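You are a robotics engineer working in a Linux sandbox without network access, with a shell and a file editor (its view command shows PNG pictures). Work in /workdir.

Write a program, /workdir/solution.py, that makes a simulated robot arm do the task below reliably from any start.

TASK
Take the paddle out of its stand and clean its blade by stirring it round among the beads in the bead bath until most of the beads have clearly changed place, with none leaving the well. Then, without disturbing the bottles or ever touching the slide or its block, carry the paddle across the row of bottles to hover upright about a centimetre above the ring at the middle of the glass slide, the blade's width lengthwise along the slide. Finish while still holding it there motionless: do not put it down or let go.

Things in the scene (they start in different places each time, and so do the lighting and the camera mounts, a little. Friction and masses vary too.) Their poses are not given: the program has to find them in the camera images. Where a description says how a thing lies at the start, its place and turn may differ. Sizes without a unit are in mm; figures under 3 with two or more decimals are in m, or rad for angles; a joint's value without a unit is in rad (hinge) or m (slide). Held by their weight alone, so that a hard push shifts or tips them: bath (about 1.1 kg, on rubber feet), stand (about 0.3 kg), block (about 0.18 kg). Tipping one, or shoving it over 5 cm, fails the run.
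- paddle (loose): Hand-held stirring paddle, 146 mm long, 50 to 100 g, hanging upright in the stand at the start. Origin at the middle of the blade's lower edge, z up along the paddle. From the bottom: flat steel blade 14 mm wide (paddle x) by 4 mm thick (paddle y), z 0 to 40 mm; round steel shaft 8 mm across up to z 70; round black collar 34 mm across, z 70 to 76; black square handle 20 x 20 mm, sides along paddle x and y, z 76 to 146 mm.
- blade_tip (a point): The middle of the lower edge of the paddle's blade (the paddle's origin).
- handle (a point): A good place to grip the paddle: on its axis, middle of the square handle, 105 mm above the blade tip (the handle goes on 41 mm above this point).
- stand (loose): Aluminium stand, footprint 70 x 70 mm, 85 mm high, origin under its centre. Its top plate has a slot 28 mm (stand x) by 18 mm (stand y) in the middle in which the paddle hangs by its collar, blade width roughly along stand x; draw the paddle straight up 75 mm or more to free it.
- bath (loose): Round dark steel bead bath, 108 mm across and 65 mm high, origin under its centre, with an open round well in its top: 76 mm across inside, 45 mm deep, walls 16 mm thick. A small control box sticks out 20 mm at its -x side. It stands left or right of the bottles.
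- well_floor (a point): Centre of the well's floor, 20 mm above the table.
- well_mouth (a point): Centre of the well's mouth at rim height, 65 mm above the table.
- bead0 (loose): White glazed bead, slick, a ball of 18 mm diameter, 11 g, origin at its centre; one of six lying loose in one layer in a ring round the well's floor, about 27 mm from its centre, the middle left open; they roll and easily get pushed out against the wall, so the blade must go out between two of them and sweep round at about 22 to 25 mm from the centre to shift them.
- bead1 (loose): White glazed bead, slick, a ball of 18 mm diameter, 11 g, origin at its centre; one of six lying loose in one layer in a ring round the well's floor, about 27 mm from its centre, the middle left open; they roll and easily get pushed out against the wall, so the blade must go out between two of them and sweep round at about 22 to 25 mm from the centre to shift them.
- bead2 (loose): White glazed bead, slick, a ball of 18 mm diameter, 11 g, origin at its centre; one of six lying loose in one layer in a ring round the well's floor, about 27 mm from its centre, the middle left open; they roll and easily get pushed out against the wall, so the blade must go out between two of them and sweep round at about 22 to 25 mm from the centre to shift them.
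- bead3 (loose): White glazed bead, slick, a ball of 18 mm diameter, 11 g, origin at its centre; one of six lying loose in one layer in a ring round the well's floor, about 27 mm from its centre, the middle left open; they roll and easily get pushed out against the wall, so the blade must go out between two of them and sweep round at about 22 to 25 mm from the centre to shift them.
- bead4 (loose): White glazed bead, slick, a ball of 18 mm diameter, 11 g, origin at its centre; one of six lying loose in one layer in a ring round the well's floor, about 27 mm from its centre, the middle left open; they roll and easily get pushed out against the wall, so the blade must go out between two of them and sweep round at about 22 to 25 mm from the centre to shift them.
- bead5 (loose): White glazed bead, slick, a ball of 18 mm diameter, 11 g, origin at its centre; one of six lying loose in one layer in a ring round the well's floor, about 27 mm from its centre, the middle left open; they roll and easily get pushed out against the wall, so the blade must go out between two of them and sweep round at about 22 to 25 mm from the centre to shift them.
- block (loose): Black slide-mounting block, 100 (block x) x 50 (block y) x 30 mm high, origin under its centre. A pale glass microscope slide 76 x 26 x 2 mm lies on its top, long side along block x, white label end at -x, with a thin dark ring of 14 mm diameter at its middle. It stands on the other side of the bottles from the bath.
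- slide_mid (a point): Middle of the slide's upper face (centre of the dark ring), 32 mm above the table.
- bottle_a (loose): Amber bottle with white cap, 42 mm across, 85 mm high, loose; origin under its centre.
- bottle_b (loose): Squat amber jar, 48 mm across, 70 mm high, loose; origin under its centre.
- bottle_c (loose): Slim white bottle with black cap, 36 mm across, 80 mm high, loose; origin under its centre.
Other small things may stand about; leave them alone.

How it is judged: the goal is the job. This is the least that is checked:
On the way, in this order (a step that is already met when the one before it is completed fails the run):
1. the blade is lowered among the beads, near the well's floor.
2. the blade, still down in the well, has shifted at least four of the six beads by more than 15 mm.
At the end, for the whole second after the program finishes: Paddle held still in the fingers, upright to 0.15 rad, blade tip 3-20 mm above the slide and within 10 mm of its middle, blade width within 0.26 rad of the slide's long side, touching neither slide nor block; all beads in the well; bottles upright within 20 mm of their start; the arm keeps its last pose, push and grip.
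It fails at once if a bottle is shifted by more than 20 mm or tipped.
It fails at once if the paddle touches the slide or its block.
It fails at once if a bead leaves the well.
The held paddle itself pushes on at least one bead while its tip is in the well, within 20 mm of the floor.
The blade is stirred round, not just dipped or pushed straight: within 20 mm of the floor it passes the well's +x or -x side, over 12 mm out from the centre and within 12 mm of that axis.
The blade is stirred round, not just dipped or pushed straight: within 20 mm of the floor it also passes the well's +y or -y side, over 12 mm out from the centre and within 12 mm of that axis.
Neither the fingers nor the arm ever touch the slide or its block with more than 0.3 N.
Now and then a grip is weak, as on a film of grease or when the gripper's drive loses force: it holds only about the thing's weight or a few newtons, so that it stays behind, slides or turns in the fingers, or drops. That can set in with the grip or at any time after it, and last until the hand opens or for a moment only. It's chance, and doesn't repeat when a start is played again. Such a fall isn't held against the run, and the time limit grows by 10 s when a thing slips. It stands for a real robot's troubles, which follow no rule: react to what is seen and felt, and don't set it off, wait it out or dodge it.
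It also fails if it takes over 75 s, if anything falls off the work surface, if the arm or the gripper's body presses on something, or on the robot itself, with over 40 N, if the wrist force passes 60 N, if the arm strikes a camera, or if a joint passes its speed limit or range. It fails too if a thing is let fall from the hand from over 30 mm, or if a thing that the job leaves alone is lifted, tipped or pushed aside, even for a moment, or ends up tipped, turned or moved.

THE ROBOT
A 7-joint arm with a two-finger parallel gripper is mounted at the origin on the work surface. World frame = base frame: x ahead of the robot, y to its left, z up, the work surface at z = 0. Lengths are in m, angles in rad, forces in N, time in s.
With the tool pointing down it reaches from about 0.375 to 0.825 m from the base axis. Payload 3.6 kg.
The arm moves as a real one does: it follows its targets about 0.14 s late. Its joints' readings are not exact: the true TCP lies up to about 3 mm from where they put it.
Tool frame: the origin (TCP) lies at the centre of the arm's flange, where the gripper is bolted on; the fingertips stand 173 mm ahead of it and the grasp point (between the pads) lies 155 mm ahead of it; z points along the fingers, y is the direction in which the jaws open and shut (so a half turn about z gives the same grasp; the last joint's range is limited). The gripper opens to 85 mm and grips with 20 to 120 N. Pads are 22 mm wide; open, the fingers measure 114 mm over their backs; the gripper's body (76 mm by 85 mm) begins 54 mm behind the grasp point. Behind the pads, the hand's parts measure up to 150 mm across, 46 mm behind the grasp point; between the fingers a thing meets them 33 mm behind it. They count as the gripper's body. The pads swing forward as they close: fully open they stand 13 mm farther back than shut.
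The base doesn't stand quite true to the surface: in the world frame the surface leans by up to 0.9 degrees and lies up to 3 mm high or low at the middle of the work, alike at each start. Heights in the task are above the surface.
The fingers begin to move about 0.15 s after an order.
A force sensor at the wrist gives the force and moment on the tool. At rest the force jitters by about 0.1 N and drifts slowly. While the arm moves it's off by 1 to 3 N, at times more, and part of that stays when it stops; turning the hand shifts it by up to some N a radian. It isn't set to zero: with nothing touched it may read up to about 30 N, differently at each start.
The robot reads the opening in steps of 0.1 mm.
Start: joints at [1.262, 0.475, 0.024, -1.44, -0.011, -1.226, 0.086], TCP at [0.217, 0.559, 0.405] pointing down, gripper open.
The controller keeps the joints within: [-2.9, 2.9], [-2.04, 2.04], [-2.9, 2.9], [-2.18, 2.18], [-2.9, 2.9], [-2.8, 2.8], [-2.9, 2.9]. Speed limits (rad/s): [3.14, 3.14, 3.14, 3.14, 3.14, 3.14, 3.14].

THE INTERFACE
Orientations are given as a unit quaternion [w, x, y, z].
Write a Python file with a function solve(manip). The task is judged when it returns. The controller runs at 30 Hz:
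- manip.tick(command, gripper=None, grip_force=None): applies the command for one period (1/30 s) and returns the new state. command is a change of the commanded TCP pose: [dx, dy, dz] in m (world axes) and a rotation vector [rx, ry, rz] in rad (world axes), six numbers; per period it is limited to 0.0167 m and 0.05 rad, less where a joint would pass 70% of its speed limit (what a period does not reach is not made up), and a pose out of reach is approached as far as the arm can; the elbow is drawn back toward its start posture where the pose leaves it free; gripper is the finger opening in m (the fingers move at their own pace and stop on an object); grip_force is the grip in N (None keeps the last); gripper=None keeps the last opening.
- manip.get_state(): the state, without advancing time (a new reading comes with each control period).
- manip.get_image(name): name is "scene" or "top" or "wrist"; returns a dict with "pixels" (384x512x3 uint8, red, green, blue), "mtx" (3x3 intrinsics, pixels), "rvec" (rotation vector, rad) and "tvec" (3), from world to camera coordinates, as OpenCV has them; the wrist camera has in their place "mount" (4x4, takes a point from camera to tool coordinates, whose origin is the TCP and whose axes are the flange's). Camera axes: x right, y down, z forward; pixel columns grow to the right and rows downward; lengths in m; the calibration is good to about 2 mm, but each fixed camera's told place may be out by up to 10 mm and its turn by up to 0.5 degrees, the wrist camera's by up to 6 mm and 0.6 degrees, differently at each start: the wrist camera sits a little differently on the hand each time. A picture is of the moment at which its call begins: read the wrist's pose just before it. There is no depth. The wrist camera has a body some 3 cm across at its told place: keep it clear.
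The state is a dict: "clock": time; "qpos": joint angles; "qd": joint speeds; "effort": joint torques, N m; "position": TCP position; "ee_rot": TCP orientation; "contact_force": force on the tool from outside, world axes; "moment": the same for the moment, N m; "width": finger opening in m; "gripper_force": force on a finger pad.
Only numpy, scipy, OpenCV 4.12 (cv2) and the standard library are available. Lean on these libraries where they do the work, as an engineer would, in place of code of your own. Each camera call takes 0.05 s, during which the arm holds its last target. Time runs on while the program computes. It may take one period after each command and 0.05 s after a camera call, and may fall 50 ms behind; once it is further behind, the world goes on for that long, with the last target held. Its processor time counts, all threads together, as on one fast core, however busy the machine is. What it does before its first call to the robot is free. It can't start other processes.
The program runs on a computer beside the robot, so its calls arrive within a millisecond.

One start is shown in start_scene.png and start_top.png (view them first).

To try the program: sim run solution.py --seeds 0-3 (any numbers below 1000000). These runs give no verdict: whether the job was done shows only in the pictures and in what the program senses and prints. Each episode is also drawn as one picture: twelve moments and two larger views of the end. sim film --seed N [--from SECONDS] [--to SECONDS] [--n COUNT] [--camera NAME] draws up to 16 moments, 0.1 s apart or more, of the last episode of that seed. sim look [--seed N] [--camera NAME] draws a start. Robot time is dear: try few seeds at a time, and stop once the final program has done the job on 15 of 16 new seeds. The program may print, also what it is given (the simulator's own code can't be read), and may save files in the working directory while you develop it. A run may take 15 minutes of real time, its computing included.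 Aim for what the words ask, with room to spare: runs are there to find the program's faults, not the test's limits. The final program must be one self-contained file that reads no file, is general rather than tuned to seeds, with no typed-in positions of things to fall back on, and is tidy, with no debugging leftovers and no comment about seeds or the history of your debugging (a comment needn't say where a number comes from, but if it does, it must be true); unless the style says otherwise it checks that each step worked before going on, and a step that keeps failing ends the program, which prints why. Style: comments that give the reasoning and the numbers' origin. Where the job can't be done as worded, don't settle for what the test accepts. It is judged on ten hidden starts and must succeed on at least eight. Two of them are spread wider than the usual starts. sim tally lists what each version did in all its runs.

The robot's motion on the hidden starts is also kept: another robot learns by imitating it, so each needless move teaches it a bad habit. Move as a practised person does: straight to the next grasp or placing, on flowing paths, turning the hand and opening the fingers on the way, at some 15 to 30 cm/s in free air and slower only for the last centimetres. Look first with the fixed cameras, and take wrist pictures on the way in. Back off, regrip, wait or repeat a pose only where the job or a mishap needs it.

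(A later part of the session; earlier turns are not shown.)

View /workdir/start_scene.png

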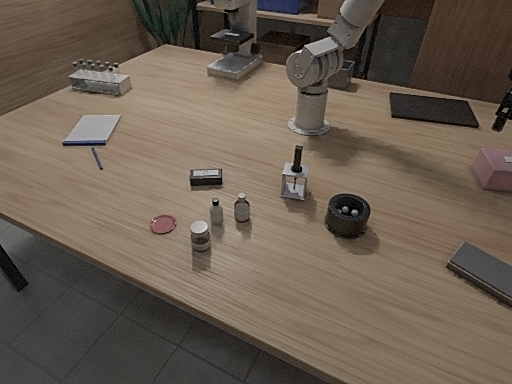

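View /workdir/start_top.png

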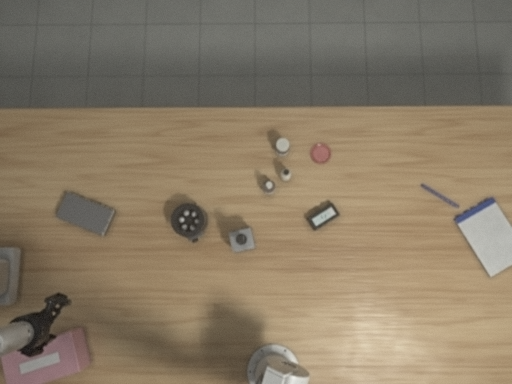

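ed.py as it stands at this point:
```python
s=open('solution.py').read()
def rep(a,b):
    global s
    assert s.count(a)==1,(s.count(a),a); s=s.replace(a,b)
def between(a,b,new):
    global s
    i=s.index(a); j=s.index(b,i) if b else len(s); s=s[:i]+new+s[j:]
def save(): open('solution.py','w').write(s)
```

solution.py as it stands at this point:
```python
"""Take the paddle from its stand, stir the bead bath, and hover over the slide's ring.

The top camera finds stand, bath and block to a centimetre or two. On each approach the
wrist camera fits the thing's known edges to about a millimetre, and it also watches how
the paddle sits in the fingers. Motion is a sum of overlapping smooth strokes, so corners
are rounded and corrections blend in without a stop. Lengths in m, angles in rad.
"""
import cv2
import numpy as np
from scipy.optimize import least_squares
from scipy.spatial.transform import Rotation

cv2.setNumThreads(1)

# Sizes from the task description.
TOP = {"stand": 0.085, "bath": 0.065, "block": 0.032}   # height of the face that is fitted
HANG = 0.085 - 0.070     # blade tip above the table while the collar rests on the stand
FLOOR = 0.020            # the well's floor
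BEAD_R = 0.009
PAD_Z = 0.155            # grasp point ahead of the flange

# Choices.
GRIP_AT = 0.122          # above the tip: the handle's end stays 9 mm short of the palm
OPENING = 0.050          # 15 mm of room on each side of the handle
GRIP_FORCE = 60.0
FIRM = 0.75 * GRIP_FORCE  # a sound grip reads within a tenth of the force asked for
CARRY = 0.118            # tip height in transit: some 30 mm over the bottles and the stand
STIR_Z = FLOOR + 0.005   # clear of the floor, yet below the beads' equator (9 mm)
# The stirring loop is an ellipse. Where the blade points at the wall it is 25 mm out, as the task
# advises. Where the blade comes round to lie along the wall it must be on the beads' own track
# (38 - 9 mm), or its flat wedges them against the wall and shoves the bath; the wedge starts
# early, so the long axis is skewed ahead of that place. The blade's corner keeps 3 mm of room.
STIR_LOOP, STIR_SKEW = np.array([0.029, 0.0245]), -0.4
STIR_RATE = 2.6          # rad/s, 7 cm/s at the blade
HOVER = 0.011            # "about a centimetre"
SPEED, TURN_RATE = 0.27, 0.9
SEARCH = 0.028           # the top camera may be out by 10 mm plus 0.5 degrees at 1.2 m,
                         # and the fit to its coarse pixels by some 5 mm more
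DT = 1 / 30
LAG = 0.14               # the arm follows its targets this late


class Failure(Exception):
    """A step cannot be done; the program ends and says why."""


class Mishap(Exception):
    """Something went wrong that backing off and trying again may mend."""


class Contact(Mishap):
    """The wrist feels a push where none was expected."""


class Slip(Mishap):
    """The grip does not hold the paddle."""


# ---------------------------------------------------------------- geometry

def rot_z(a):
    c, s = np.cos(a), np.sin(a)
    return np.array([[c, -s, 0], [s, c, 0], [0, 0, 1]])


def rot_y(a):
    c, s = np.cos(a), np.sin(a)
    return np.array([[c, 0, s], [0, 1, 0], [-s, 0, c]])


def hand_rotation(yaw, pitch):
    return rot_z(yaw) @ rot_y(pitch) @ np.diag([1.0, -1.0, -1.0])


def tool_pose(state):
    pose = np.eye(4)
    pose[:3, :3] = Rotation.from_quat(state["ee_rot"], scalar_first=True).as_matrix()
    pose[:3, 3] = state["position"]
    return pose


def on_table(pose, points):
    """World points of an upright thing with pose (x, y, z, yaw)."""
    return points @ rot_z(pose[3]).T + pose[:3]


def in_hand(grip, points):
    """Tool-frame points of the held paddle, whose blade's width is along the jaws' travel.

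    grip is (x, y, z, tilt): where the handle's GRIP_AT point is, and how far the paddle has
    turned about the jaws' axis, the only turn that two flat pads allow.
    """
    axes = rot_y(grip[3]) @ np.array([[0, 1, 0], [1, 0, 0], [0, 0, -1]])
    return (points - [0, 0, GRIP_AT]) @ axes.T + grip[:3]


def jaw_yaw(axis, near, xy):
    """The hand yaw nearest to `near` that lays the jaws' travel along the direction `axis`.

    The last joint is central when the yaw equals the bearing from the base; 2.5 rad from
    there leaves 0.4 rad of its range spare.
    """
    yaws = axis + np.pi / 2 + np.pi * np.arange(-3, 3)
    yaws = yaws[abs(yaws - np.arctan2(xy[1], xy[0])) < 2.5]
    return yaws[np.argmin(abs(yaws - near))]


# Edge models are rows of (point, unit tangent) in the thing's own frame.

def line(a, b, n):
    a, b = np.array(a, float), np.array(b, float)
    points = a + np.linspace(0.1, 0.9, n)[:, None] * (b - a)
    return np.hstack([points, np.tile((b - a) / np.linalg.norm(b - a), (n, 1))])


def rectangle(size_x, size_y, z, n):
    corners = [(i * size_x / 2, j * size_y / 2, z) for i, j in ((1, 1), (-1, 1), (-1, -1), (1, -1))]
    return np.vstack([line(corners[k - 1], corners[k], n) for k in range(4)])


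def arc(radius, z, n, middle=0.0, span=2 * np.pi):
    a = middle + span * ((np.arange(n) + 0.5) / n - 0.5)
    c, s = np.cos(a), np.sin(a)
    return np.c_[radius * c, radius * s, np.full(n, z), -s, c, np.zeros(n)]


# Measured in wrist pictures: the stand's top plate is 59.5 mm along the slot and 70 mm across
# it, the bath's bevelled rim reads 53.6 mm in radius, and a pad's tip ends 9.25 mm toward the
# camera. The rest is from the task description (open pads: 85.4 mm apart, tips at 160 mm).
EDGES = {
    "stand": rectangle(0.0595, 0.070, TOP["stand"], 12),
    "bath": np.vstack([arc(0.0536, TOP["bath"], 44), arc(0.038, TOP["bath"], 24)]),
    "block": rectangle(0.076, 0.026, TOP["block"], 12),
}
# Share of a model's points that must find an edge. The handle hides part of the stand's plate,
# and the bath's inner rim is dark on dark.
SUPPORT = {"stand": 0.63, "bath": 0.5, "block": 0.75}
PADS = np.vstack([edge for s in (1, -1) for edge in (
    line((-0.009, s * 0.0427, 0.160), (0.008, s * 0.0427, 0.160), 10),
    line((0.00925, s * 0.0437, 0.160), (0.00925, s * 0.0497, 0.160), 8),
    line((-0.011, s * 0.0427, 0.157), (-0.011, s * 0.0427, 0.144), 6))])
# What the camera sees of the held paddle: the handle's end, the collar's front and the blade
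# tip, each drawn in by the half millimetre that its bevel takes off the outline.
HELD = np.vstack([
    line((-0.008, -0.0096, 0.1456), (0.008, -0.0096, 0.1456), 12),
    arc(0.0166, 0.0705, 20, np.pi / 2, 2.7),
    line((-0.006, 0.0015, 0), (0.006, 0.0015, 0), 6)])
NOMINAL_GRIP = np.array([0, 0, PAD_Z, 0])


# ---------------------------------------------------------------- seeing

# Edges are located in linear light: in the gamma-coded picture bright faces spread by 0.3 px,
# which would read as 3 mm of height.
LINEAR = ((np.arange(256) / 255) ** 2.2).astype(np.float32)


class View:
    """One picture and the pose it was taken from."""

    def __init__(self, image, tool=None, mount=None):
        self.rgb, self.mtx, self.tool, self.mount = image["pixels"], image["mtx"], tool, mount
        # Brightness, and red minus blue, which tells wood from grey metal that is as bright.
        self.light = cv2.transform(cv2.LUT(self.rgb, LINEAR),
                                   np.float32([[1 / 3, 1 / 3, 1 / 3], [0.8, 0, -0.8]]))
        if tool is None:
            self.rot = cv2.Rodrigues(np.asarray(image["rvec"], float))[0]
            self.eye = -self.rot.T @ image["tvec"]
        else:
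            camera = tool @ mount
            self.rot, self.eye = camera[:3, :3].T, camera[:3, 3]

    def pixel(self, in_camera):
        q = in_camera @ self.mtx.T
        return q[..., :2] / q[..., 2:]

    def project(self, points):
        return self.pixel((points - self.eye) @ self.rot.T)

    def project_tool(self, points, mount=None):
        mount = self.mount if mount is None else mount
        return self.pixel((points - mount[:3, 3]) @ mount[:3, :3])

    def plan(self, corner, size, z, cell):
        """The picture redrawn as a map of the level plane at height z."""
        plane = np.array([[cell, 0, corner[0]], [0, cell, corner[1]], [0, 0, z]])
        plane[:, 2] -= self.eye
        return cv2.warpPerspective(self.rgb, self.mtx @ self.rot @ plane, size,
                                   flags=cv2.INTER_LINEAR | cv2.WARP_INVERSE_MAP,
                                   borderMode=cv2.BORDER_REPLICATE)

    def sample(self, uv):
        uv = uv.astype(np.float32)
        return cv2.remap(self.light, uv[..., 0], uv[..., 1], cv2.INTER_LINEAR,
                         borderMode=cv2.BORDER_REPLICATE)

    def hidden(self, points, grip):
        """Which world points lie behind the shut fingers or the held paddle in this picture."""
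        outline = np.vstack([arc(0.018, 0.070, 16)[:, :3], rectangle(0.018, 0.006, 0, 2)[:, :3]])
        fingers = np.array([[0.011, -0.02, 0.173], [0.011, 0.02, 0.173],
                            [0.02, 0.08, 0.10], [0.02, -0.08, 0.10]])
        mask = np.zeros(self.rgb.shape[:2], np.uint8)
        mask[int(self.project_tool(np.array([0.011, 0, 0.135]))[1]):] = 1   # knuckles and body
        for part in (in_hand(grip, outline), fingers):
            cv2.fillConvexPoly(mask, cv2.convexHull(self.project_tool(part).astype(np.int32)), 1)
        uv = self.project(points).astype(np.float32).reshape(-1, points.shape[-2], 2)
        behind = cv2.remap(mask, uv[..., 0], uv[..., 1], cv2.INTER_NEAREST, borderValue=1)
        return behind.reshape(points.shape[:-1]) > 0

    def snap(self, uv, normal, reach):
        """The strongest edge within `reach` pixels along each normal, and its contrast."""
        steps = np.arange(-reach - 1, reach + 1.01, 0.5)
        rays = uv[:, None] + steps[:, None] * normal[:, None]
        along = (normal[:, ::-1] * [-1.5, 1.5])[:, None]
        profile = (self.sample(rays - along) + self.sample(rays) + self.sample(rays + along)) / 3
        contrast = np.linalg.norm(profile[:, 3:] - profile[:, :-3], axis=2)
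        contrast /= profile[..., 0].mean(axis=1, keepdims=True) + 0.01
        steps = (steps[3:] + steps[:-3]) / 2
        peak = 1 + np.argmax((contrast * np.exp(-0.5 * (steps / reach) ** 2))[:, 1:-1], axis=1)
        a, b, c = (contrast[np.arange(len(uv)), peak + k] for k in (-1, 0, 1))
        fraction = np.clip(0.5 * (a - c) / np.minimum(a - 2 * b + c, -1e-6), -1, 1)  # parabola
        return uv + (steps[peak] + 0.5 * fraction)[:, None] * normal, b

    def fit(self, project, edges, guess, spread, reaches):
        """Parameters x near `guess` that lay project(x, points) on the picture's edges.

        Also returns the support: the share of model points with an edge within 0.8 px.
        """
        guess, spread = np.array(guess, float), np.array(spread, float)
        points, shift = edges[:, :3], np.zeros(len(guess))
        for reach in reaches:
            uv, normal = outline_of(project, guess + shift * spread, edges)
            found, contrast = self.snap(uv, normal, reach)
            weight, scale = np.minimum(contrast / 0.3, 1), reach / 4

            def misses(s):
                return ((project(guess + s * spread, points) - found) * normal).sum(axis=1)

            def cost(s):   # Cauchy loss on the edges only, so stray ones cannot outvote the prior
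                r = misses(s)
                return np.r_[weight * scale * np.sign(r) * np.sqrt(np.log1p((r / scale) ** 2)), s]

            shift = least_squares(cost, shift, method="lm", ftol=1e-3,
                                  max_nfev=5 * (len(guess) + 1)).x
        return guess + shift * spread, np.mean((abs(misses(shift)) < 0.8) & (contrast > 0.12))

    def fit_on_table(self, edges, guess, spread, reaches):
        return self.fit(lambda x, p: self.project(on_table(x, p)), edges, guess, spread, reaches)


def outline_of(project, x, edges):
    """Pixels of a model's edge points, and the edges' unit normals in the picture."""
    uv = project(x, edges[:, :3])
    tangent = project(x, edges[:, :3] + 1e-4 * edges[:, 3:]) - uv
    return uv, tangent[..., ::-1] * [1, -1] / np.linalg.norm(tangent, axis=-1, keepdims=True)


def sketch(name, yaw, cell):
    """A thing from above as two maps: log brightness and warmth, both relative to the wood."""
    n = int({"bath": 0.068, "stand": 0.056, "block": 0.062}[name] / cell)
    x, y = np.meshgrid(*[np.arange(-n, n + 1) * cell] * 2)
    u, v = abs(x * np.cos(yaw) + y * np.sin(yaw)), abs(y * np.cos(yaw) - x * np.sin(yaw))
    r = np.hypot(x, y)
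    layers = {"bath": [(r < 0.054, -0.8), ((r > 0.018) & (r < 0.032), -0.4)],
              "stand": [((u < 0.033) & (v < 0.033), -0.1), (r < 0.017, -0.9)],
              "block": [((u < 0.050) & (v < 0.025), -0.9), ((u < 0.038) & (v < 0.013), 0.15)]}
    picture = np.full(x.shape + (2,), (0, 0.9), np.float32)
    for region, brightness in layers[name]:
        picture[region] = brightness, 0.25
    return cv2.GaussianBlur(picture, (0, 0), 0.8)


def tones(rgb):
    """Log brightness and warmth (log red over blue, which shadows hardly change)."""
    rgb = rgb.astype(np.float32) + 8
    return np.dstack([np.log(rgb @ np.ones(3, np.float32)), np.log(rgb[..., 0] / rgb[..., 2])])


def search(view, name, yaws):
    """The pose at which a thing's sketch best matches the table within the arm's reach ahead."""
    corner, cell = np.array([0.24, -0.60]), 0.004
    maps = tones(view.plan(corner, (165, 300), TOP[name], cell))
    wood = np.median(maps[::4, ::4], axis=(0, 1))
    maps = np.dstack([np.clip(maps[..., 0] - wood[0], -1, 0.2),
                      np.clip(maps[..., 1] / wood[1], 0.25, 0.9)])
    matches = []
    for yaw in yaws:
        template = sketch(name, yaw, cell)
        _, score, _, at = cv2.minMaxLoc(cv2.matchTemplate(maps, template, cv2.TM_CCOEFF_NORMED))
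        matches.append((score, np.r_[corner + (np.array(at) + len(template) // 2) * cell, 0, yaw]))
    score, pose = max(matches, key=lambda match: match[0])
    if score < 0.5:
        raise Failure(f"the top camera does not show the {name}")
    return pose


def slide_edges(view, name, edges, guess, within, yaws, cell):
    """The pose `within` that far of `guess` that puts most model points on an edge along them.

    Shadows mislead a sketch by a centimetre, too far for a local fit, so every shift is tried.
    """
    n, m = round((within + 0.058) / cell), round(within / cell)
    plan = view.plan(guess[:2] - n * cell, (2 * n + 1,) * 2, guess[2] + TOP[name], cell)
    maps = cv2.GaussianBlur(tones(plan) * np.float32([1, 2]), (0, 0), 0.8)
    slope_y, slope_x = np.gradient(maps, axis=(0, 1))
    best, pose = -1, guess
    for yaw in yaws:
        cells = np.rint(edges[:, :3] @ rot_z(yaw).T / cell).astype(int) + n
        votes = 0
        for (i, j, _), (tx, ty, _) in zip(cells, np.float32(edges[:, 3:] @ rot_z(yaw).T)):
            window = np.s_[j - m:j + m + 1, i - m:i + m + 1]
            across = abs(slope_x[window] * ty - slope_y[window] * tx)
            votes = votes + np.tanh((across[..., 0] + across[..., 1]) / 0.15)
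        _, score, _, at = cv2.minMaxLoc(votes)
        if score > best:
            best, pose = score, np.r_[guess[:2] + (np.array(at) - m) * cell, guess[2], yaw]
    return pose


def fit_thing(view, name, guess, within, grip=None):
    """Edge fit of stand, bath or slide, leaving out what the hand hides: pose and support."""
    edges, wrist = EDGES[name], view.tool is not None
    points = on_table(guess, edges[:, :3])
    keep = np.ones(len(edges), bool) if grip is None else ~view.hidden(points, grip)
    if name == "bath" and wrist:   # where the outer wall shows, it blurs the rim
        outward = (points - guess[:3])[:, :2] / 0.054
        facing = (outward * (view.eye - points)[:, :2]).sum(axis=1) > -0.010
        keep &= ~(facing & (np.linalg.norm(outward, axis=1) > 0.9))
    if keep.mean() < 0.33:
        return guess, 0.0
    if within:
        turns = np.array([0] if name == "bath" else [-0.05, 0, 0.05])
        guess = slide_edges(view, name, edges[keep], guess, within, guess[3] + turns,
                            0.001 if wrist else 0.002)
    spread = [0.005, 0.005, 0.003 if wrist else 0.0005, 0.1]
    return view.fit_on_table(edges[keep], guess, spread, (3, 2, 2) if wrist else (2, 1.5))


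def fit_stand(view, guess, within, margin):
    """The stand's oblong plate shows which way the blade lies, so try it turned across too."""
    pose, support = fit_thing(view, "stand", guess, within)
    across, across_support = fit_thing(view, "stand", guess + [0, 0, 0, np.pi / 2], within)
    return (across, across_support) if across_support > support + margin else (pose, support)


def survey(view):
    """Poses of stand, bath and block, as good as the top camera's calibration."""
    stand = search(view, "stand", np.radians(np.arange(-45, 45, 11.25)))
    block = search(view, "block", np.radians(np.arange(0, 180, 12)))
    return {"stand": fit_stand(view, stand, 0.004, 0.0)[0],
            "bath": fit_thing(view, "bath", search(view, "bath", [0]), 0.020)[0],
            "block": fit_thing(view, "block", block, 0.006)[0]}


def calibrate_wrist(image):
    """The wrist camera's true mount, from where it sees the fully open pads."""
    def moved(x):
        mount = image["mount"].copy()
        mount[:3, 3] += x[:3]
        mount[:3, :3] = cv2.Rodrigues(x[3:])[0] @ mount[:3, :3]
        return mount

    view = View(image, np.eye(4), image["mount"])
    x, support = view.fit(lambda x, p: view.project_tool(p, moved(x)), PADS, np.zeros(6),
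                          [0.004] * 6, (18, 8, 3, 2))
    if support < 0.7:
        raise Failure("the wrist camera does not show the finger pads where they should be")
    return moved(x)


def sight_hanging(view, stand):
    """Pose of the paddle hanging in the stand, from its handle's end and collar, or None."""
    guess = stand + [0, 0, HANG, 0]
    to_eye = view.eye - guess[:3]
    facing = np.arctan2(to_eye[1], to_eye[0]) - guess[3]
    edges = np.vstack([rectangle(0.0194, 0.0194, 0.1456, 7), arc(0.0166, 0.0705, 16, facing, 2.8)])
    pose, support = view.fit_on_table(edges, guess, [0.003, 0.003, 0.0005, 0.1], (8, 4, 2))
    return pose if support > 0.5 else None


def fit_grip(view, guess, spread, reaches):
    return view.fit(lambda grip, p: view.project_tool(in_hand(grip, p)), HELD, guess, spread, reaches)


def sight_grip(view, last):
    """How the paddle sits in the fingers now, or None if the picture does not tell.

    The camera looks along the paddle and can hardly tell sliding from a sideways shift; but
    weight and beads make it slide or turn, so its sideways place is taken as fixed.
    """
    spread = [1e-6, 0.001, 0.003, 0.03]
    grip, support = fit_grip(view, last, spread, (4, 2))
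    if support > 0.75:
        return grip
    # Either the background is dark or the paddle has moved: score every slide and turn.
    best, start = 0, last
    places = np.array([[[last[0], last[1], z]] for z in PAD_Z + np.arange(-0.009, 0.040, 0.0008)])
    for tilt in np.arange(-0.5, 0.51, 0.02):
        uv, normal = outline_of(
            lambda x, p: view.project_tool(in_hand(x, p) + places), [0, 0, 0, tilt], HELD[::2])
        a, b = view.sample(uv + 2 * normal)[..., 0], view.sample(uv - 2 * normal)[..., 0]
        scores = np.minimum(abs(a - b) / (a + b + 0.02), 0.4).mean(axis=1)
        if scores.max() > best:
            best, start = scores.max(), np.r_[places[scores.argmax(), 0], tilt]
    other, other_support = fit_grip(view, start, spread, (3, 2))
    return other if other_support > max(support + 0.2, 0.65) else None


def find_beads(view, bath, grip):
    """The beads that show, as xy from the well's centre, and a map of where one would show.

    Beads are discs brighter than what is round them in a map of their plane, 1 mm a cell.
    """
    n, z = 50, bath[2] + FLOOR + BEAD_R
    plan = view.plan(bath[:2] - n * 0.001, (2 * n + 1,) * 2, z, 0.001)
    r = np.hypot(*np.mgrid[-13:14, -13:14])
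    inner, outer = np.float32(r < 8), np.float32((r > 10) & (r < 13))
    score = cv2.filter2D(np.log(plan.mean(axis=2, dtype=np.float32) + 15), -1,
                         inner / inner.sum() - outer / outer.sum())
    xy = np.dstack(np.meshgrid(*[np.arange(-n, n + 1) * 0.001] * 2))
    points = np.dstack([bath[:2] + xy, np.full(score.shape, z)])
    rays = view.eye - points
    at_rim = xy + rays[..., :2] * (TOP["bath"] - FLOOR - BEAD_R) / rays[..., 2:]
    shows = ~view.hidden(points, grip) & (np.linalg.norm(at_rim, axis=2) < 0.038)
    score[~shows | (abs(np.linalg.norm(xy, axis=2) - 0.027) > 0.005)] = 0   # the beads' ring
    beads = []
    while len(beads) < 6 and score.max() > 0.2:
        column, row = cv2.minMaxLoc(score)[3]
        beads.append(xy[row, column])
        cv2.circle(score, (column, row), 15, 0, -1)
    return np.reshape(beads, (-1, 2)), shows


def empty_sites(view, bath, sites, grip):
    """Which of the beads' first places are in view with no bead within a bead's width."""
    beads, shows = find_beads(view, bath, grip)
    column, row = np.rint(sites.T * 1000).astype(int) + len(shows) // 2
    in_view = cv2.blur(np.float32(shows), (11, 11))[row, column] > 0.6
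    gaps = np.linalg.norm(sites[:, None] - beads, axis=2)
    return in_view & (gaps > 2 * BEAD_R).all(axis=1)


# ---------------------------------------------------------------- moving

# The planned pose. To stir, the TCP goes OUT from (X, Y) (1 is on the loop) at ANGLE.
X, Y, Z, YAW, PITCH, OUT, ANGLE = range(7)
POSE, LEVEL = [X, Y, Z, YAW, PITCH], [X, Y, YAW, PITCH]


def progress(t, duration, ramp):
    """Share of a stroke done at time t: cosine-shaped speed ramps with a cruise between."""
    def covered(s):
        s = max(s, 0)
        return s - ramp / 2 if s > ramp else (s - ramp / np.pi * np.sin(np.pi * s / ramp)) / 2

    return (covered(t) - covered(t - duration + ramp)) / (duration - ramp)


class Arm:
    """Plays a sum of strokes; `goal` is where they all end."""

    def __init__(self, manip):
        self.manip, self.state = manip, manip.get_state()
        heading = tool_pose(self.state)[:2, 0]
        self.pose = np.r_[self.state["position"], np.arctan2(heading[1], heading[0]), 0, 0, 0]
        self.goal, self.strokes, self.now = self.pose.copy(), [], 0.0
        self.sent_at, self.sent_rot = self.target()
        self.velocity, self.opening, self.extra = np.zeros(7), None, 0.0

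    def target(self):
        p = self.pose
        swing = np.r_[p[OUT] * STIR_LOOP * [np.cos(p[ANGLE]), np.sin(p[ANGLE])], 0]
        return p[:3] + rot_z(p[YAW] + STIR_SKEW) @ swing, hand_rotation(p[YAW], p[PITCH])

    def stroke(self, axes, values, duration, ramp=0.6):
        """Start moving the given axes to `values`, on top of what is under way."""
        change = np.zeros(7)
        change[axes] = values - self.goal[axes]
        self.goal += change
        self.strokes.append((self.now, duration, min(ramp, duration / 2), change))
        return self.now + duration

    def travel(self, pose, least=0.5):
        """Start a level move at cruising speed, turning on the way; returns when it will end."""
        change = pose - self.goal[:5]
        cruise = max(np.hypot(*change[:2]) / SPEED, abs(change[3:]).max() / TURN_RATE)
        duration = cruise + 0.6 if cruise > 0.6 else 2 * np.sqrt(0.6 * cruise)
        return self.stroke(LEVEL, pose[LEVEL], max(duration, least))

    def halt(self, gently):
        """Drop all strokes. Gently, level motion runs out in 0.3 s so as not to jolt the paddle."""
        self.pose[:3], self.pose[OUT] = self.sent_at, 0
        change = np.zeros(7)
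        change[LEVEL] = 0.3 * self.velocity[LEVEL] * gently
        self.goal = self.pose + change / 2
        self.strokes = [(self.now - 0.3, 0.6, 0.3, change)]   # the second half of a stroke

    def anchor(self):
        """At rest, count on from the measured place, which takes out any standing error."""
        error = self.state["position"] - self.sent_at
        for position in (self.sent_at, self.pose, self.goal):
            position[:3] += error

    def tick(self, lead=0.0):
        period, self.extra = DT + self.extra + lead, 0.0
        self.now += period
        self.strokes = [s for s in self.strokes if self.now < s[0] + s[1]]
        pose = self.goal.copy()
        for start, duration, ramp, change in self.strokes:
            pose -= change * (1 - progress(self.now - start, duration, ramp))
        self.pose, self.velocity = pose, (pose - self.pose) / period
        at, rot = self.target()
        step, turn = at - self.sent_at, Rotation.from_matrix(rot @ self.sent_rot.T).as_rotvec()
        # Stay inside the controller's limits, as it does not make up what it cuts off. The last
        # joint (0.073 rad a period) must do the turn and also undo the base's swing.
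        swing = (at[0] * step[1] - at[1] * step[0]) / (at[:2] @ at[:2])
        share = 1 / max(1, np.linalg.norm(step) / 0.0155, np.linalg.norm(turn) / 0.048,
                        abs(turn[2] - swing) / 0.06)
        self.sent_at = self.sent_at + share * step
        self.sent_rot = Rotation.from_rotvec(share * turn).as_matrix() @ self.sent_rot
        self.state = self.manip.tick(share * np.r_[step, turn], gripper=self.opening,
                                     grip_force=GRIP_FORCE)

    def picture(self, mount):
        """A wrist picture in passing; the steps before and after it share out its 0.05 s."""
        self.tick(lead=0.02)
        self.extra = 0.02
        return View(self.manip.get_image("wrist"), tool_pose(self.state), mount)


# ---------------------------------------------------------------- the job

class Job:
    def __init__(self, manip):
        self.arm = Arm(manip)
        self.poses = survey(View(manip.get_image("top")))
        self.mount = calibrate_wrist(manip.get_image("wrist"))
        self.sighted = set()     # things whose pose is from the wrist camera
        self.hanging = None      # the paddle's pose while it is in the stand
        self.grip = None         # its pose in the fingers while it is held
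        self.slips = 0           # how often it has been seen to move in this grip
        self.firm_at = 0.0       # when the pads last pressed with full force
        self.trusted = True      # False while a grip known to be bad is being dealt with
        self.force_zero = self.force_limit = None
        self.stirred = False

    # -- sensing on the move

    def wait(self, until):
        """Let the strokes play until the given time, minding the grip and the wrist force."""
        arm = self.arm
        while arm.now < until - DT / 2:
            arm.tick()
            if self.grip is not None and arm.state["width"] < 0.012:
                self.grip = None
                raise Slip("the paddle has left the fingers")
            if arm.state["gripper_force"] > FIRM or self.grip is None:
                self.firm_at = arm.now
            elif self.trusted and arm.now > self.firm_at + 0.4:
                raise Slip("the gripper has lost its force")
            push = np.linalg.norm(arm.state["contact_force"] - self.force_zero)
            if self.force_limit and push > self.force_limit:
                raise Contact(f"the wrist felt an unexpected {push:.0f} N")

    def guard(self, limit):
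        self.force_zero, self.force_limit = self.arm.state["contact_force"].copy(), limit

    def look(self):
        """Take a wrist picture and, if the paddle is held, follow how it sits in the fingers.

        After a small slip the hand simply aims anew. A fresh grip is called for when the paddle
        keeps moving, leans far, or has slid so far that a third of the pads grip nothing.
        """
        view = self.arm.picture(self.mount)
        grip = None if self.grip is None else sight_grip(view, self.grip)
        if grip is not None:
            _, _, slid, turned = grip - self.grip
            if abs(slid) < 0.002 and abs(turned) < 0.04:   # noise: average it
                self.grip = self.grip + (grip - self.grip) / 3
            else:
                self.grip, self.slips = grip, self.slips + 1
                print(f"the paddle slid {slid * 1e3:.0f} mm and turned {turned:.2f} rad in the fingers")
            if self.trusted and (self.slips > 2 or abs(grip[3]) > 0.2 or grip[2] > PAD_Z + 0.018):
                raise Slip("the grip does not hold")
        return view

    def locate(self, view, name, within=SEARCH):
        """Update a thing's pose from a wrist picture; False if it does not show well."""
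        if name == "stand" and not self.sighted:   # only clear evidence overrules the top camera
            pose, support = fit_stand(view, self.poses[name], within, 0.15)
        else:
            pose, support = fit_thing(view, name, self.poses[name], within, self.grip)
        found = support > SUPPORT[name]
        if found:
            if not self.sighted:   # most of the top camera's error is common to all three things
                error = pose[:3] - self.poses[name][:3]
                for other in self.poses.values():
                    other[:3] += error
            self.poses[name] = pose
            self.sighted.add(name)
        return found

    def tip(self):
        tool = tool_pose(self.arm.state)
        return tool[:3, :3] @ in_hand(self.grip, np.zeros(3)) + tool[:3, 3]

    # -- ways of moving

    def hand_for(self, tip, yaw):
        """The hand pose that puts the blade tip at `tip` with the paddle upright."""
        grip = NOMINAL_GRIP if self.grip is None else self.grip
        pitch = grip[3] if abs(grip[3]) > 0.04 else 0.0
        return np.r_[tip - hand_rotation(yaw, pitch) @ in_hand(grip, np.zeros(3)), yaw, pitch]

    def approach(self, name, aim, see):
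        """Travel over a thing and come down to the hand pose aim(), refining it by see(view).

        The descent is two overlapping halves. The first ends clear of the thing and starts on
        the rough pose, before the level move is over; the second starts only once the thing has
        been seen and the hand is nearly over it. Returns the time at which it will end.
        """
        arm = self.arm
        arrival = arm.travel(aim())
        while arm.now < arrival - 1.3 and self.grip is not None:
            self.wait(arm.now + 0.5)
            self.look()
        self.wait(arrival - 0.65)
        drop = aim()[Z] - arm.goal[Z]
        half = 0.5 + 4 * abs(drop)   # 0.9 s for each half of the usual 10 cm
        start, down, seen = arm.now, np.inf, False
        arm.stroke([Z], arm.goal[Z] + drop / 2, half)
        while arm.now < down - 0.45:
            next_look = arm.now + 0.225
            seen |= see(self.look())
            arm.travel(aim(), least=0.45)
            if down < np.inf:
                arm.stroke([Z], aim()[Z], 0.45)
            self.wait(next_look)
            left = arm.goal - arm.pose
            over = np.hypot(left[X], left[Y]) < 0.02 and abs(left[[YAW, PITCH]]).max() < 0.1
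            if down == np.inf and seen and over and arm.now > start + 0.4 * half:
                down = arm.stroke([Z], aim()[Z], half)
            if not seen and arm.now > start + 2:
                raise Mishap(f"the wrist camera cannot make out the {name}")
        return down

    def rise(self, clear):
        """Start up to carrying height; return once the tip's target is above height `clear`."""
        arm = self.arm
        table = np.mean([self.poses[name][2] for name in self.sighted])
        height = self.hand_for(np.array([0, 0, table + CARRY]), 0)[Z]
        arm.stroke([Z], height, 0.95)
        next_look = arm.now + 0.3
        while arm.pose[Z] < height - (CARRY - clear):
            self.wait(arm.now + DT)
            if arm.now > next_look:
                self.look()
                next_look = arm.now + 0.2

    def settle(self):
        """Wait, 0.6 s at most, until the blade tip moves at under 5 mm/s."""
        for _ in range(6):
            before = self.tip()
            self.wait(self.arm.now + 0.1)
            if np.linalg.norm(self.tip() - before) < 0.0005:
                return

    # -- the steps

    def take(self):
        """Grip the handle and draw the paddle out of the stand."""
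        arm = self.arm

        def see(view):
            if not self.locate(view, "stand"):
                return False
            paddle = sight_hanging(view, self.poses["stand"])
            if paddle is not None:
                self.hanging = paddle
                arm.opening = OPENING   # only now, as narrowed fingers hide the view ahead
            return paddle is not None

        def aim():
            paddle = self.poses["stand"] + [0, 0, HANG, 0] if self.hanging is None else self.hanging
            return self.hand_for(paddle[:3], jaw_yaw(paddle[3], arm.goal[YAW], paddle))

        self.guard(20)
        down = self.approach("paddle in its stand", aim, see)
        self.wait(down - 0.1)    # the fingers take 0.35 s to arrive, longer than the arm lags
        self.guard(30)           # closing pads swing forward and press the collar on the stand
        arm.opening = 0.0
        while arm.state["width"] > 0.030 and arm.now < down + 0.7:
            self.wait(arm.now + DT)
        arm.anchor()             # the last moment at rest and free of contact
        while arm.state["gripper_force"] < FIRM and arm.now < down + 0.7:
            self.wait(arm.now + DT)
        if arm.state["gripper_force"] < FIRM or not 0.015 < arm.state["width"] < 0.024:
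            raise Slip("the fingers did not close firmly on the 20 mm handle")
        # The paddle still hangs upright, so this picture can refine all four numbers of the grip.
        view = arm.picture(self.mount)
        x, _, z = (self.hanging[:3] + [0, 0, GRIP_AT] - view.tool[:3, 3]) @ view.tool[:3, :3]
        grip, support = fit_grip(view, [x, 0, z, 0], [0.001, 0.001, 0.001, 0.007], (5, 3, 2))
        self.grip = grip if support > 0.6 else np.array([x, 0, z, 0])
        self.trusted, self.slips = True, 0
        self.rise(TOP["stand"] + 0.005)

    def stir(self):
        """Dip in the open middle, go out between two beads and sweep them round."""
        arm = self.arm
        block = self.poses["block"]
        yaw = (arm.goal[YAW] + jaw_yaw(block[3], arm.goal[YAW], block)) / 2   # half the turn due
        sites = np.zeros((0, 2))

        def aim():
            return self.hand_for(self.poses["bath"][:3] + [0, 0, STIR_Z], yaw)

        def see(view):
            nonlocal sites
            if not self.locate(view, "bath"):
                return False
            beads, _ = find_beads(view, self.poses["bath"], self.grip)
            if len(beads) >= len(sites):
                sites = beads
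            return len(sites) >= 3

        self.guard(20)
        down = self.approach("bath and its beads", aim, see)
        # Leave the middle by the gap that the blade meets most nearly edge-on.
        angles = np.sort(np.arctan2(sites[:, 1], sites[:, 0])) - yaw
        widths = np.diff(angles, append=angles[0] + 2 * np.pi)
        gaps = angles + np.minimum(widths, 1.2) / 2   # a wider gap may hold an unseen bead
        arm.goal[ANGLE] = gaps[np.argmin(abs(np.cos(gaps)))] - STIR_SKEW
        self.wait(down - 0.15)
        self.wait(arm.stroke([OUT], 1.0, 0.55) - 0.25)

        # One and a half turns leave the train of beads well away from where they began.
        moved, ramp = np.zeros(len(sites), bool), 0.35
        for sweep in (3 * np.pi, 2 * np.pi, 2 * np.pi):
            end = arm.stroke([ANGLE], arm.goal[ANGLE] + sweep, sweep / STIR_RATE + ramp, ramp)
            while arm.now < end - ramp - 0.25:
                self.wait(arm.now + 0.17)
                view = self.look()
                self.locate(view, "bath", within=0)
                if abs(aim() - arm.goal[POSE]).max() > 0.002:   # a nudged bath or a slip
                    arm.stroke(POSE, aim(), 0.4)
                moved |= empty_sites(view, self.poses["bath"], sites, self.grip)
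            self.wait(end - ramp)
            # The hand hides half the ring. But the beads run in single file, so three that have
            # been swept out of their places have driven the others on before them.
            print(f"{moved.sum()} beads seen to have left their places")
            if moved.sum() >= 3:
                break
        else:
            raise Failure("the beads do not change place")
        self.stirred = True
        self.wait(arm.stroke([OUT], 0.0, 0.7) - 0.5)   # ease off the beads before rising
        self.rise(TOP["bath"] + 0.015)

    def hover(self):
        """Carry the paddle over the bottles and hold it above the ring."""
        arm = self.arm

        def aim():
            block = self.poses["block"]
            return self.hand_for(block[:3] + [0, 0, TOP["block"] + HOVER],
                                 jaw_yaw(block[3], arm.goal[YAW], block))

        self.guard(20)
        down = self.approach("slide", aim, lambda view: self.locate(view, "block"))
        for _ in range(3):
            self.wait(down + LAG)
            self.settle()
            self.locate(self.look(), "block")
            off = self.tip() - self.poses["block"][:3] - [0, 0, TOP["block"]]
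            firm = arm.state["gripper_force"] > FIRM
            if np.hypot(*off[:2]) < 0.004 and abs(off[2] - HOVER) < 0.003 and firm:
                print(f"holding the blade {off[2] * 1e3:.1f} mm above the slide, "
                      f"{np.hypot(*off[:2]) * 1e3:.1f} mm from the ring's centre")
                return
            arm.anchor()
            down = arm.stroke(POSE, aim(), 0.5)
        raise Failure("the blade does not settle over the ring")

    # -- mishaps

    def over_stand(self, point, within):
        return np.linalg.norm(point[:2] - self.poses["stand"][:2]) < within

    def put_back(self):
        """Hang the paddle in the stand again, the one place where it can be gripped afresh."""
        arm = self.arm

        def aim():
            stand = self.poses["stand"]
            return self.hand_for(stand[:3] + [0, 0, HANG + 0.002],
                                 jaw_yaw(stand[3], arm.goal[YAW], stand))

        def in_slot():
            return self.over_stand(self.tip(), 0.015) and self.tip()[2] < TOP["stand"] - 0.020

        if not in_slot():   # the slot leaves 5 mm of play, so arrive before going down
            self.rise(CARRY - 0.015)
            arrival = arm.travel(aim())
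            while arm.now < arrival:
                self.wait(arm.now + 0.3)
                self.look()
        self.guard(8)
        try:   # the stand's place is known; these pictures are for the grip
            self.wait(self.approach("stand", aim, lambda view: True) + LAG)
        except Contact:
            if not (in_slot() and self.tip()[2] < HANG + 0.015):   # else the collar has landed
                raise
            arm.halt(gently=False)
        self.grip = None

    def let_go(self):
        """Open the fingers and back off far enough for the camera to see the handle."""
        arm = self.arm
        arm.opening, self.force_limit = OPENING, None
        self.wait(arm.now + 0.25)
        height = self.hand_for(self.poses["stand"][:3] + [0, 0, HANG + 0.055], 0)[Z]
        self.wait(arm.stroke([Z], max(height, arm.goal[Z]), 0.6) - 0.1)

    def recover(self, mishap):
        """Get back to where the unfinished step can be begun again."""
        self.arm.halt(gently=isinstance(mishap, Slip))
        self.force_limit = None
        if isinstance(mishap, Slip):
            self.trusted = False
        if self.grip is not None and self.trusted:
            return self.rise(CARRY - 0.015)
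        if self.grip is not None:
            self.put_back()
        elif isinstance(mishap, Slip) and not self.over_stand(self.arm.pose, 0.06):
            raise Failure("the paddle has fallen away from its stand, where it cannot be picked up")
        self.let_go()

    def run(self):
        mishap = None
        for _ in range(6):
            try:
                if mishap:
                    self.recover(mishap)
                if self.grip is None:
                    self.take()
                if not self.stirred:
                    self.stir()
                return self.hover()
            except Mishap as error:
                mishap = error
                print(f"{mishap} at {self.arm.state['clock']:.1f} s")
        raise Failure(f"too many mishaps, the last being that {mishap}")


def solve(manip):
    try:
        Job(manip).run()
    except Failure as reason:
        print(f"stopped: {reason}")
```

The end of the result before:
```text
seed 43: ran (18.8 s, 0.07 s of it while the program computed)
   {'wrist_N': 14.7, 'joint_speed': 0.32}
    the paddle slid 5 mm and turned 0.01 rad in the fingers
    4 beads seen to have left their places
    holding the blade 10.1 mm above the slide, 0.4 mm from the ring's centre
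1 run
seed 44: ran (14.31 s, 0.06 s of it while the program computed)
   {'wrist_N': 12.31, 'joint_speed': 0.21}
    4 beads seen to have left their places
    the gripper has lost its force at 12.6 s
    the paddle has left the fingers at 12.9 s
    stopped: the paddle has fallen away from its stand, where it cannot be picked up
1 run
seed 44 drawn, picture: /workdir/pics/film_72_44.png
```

```bash
cd /workdir; python3 - <<'E'
from ed import *
rep("""        arm.goal[ANGLE] = gaps[np.argmin(abs(np.cos(gaps)))] - STIR_SKEW
""","""        shut = widths < 0.8                           # beads 22 mm apart leave no room for it
        arm.goal[ANGLE] = gaps[np.argmin(abs(np.cos(gaps)) + shut)] - STIR_SKEW
""")
rep("abs(off[2] - HOVER) < 0.003","abs(off[2] - HOVER) < 0.004")
rep('''print(f"the paddle slid {slid * 1e3:.0f} mm and turned {turned:.2f} rad in the fingers")''','''print(f"the paddle slid {slid * 1e3:.0f} mm and turned {turned:.2f} rad")''')
rep("""    return view.fit(lambda grip, p: view.project_tool(in_hand(grip, p)), HELD, guess, spread, reaches)""","""    return view.fit(lambda x, p: view.project_tool(in_hand(x, p)), HELD, guess, spread, reaches)""")
rep("The rest is from the task description (open pads: 85.4 mm apart, tips at 160 mm).","Open pads are 85.4 mm apart, as the gripper reads; the rest is from the task\n# description (their tips at 173 - 13 mm).")
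rep("or has slid so far that a third of the pads grip nothing.","or has slid so far that the handle's end is well inside the pads.")
rep("The first ends clear of the thing and starts on\n        the rough pose, before the level move is over; the second starts only once the thing has\n        been seen and the hand is nearly over it.","The first starts on the rough pose, before the\n        level move is over; the second, which goes in close, starts only once the thing has been\n        seen and the hand is nearly over it.")
rep("""The pose `within` that far of `guess` that puts most model points on an edge along them.""","""The pose, at most `within` from `guess`, that puts most model points on edges.""")
rep("Where the blade points at the wall it is 25 mm out, as the task\n# advises.","Where the blade points at the wall it is 25 mm out, as the task\n# advises.")
rep("""        view = arm.picture(self.mount)
        x, _, z""","""        view = arm.picture(self.mount)
        x, _, z""")
rep("SPEED, TURN_RATE = 0.27, 0.9\n","SPEED, TURN_RATE = 0.27, 0.9   # cruising, in m/s and rad/s\n")
rep("""        if score < 0.5:""" if False else """    if score < 0.5:
""","""    if score < 0.5:   # the things themselves correlate at 0.6 to 0.9
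""")
rep('''    def guard(self, limit):
''','''    def guard(self, limit):
        """Stop on a change of wrist force over `limit`; mere motion shows as up to 10 N."""
''')
rep("self.guard(8)","self.guard(8)   # only a slow descent follows")
save()
E
sed -n 322,545p solution.py
cat > t20.py <<'E'
from solution import *
import pickle,glob
D={}
for f in glob.glob('data/*.pkl'):
    r=pickle.load(open(f,'rb')); D[int(f[:-4].split('_')[1])]=r['top'] if 'top' in r else r['pics'][0][1]
out={n:[] for n in TOP}
for s,im in sorted(D.items()):
    v=View(im); P=survey(v)
    for n,yaws in (('stand',np.arange(-45,45,11.25)),('bath',[0]),('block',np.arange(0,180,12))):
        maps=tones(v.plan(np.array([.24,-.6]),(165,300),TOP[n],.004)); w=np.median(maps[::4,::4],axis=(0,1)); maps=np.dstack([np.clip(maps[...,0]-w[0],-1,.2),np.clip(maps[...,1]/w[1],.25,.9)])
        m=np.max([cv2.matchTemplate(maps,sketch(n,y,.004),cv2.TM_CCOEFF_NORMED) for y in np.radians(yaws)],0); _,a,_,p=cv2.minMaxLoc(m); cv2.circle(m,p,12,-1,-1)
        out[n].append((a,a-m.max(),np.hypot(*P[n][:2]),P[n][1],np.degrees(P[n][3]),s))
for n in out: o=np.array(out[n]); print(n,len(o),o.min(0).round(2),o.max(0).round(2),o[np.argsort(o[:,1])[:3]][:,[0,1,5]].round(2).tolist())
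E
python3 t20.py
```

```text
    """Edge fit of stand, bath or slide, leaving out what the hand hides: pose and support."""
    edges, wrist = EDGES[name], view.tool is not None
    points = on_table(guess, edges[:, :3])
    keep = np.ones(len(edges), bool) if grip is None else ~view.hidden(points, grip)
    if name == "bath" and wrist:   # where the outer wall shows, it blurs the rim
        outward = (points - guess[:3])[:, :2] / 0.054
        facing = (outward * (view.eye - points)[:, :2]).sum(axis=1) > -0.010
        keep &= ~(facing & (np.linalg.norm(outward, axis=1) > 0.9))
    if keep.mean() < 0.33:
        return guess, 0.0
    if within:
        turns = np.array([0] if name == "bath" else [-0.05, 0, 0.05])
        guess = slide_edges(view, name, edges[keep], guess, within, guess[3] + turns,
                            0.001 if wrist else 0.002)
    spread = [0.005, 0.005, 0.003 if wrist else 0.0005, 0.1]
    return view.fit_on_table(edges[keep], guess, spread, (3, 2, 2) if wrist else (2, 1.5))


def fit_stand(view, guess, within, margin):
    """The stand's oblong plate shows which way the blade lies, so try it turned across too."""
    pose, support = fit_thing(view, "stand", guess, within)
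    across, across_support = fit_thing(view, "stand", guess + [0, 0, 0, np.pi / 2], within)
    return (across, across_support) if across_support > support + margin else (pose, support)


def survey(view):
    """Poses of stand, bath and block, as good as the top camera's calibration."""
    stand = search(view, "stand", np.radians(np.arange(-45, 45, 11.25)))
    block = search(view, "block", np.radians(np.arange(0, 180, 12)))
    return {"stand": fit_stand(view, stand, 0.004, 0.0)[0],
            "bath": fit_thing(view, "bath", search(view, "bath", [0]), 0.020)[0],
            "block": fit_thing(view, "block", block, 0.006)[0]}


def calibrate_wrist(image):
    """The wrist camera's true mount, from where it sees the fully open pads."""
    def moved(x):
        mount = image["mount"].copy()
        mount[:3, 3] += x[:3]
        mount[:3, :3] = cv2.Rodrigues(x[3:])[0] @ mount[:3, :3]
        return mount

    view = View(image, np.eye(4), image["mount"])
    x, support = view.fit(lambda x, p: view.project_tool(p, moved(x)), PADS, np.zeros(6),
                          [0.004] * 6, (18, 8, 3, 2))
    if support < 0.7:
        raise Failure("the wrist camera does not show the finger pads where they should be")
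    return moved(x)


def sight_hanging(view, stand):
    """Pose of the paddle hanging in the stand, from its handle's end and collar, or None."""
    guess = stand + [0, 0, HANG, 0]
    to_eye = view.eye - guess[:3]
    facing = np.arctan2(to_eye[1], to_eye[0]) - guess[3]
    edges = np.vstack([rectangle(0.0194, 0.0194, 0.1456, 7), arc(0.0166, 0.0705, 16, facing, 2.8)])
    pose, support = view.fit_on_table(edges, guess, [0.003, 0.003, 0.0005, 0.1], (8, 4, 2))
    return pose if support > 0.5 else None


def fit_grip(view, guess, spread, reaches):
    return view.fit(lambda x, p: view.project_tool(in_hand(x, p)), HELD, guess, spread, reaches)


def sight_grip(view, last):
    """How the paddle sits in the fingers now, or None if the picture does not tell.

    The camera looks along the paddle and can hardly tell sliding from a sideways shift; but
    weight and beads make it slide or turn, so its sideways place is taken as fixed.
    """
    spread = [1e-6, 0.001, 0.003, 0.03]
    grip, support = fit_grip(view, last, spread, (4, 2))
    if support > 0.75:
        return grip
    # Either the background is dark or the paddle has moved: score every slide and turn.
    best, start = 0, last
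    places = np.array([[[last[0], last[1], z]] for z in PAD_Z + np.arange(-0.009, 0.040, 0.0008)])
    for tilt in np.arange(-0.5, 0.51, 0.02):
        uv, normal = outline_of(
            lambda x, p: view.project_tool(in_hand(x, p) + places), [0, 0, 0, tilt], HELD[::2])
        a, b = view.sample(uv + 2 * normal)[..., 0], view.sample(uv - 2 * normal)[..., 0]
        scores = np.minimum(abs(a - b) / (a + b + 0.02), 0.4).mean(axis=1)
        if scores.max() > best:
            best, start = scores.max(), np.r_[places[scores.argmax(), 0], tilt]
    other, other_support = fit_grip(view, start, spread, (3, 2))
    return other if other_support > max(support + 0.2, 0.65) else None


def find_beads(view, bath, grip):
    """The beads that show, as xy from the well's centre, and a map of where one would show.

    Beads are discs brighter than what is round them in a map of their plane, 1 mm a cell.
    """
    n, z = 50, bath[2] + FLOOR + BEAD_R
    plan = view.plan(bath[:2] - n * 0.001, (2 * n + 1,) * 2, z, 0.001)
    r = np.hypot(*np.mgrid[-13:14, -13:14])
    inner, outer = np.float32(r < 8), np.float32((r > 10) & (r < 13))
    score = cv2.filter2D(np.log(plan.mean(axis=2, dtype=np.float32) + 15), -1,
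                         inner / inner.sum() - outer / outer.sum())
    xy = np.dstack(np.meshgrid(*[np.arange(-n, n + 1) * 0.001] * 2))
    points = np.dstack([bath[:2] + xy, np.full(score.shape, z)])
    rays = view.eye - points
    at_rim = xy + rays[..., :2] * (TOP["bath"] - FLOOR - BEAD_R) / rays[..., 2:]
    shows = ~view.hidden(points, grip) & (np.linalg.norm(at_rim, axis=2) < 0.038)
    score[~shows | (abs(np.linalg.norm(xy, axis=2) - 0.027) > 0.005)] = 0   # the beads' ring
    beads = []
    while len(beads) < 6 and score.max() > 0.2:
        column, row = cv2.minMaxLoc(score)[3]
        beads.append(xy[row, column])
        cv2.circle(score, (column, row), 15, 0, -1)
    return np.reshape(beads, (-1, 2)), shows


def empty_sites(view, bath, sites, grip):
    """Which of the beads' first places are in view with no bead within a bead's width."""
    beads, shows = find_beads(view, bath, grip)
    column, row = np.rint(sites.T * 1000).astype(int) + len(shows) // 2
    in_view = cv2.blur(np.float32(shows), (11, 11))[row, column] > 0.6
    gaps = np.linalg.norm(sites[:, None] - beads, axis=2)
    return in_view & (gaps > 2 * BEAD_R).all(axis=1)


# ---------------------------------------------------------------- moving

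# The planned pose. To stir, the TCP goes OUT from (X, Y) (1 is on the loop) at ANGLE.
X, Y, Z, YAW, PITCH, OUT, ANGLE = range(7)
POSE, LEVEL = [X, Y, Z, YAW, PITCH], [X, Y, YAW, PITCH]


def progress(t, duration, ramp):
    """Share of a stroke done at time t: cosine-shaped speed ramps with a cruise between."""
    def covered(s):
        s = max(s, 0)
        return s - ramp / 2 if s > ramp else (s - ramp / np.pi * np.sin(np.pi * s / ramp)) / 2

    return (covered(t) - covered(t - duration + ramp)) / (duration - ramp)


class Arm:
    """Plays a sum of strokes; `goal` is where they all end."""

    def __init__(self, manip):
        self.manip, self.state = manip, manip.get_state()
        heading = tool_pose(self.state)[:2, 0]
        self.pose = np.r_[self.state["position"], np.arctan2(heading[1], heading[0]), 0, 0, 0]
        self.goal, self.strokes, self.now = self.pose.copy(), [], 0.0
        self.sent_at, self.sent_rot = self.target()
        self.velocity, self.opening, self.extra = np.zeros(7), None, 0.0

    def target(self):
        p = self.pose
        swing = np.r_[p[OUT] * STIR_LOOP * [np.cos(p[ANGLE]), np.sin(p[ANGLE])], 0]
        return p[:3] + rot_z(p[YAW] + STIR_SKEW) @ swing, hand_rotation(p[YAW], p[PITCH])

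    def stroke(self, axes, values, duration, ramp=0.6):
        """Start moving the given axes to `values`, on top of what is under way."""
        change = np.zeros(7)
        change[axes] = values - self.goal[axes]
        self.goal += change
        self.strokes.append((self.now, duration, min(ramp, duration / 2), change))
        return self.now + duration

    def travel(self, pose, least=0.5):
        """Start a level move at cruising speed, turning on the way; returns when it will end."""
        change = pose - self.goal[:5]
        cruise = max(np.hypot(*change[:2]) / SPEED, abs(change[3:]).max() / TURN_RATE)
        duration = cruise + 0.6 if cruise > 0.6 else 2 * np.sqrt(0.6 * cruise)
        return self.stroke(LEVEL, pose[LEVEL], max(duration, least))

    def halt(self, gently):
        """Drop all strokes. Gently, level motion runs out in 0.3 s so as not to jolt the paddle."""
        self.pose[:3], self.pose[OUT] = self.sent_at, 0
        change = np.zeros(7)
        change[LEVEL] = 0.3 * self.velocity[LEVEL] * gently
        self.goal = self.pose + change / 2
        self.strokes = [(self.now - 0.3, 0.6, 0.3, change)]   # the second half of a stroke

    def anchor(self):
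        """At rest, count on from the measured place, which takes out any standing error."""
        error = self.state["position"] - self.sent_at
        for position in (self.sent_at, self.pose, self.goal):
            position[:3] += error

    def tick(self, lead=0.0):
        period, self.extra = DT + self.extra + lead, 0.0
        self.now += period
        self.strokes = [s for s in self.strokes if self.now < s[0] + s[1]]
        pose = self.goal.copy()
        for start, duration, ramp, change in self.strokes:
            pose -= change * (1 - progress(self.now - start, duration, ramp))
        self.pose, self.velocity = pose, (pose - self.pose) / period
        at, rot = self.target()
        step, turn = at - self.sent_at, Rotation.from_matrix(rot @ self.sent_rot.T).as_rotvec()
        # Stay inside the controller's limits, as it does not make up what it cuts off. The last
        # joint (0.073 rad a period) must do the turn and also undo the base's swing.
        swing = (at[0] * step[1] - at[1] * step[0]) / (at[:2] @ at[:2])
        share = 1 / max(1, np.linalg.norm(step) / 0.0155, np.linalg.norm(turn) / 0.048,
                        abs(turn[2] - swing) / 0.06)
        self.sent_at = self.sent_at + share * step
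        self.sent_rot = Rotation.from_rotvec(share * turn).as_matrix() @ self.sent_rot
        self.state = self.manip.tick(share * np.r_[step, turn], gripper=self.opening,
                                     grip_force=GRIP_FORCE)

    def picture(self, mount):
        """A wrist picture in passing; the steps before and after it share out its 0.05 s."""
        self.tick(lead=0.02)
        self.extra = 0.02
        return View(self.manip.get_image("wrist"), tool_pose(self.state), mount)


# ---------------------------------------------------------------- the job

class Job:
    def __init__(self, manip):
        self.arm = Arm(manip)
        self.poses = survey(View(manip.get_image("top")))
        self.mount = calibrate_wrist(manip.get_image("wrist"))
        self.sighted = set()     # things whose pose is from the wrist camera
        self.hanging = None      # the paddle's pose while it is in the stand
        self.grip = None         # its pose in the fingers while it is held
        self.slips = 0           # how often it has been seen to move in this grip
        self.firm_at = 0.0       # when the pads last pressed with full force
        self.trusted = True      # False while a grip known to be bad is being dealt with
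        self.force_zero = self.force_limit = None
stand 38 [  0.67   0.13   0.42  -0.13 -39.06   0.  ] [ 0.85  0.37  0.59  0.14 63.62 44.  ] [[0.68, 0.13, 23.0], [0.67, 0.15, 30.0], [0.77, 0.17, 29.0]]
bath 38 [ 0.63  0.14  0.5  -0.39 -0.    0.  ] [ 0.87  0.37  0.68  0.37  0.05 44.  ] [[0.63, 0.14, 24.0], [0.67, 0.16, 13.0], [0.63, 0.17, 32.0]]
block 38 [ 0.72  0.22  0.45 -0.35 51.29  0.  ] [  0.9    0.42   0.71   0.35 124.94  44.  ] [[0.72, 0.22, 12.0], [0.75, 0.25, 41.0], [0.75, 0.25, 14.0]]
```

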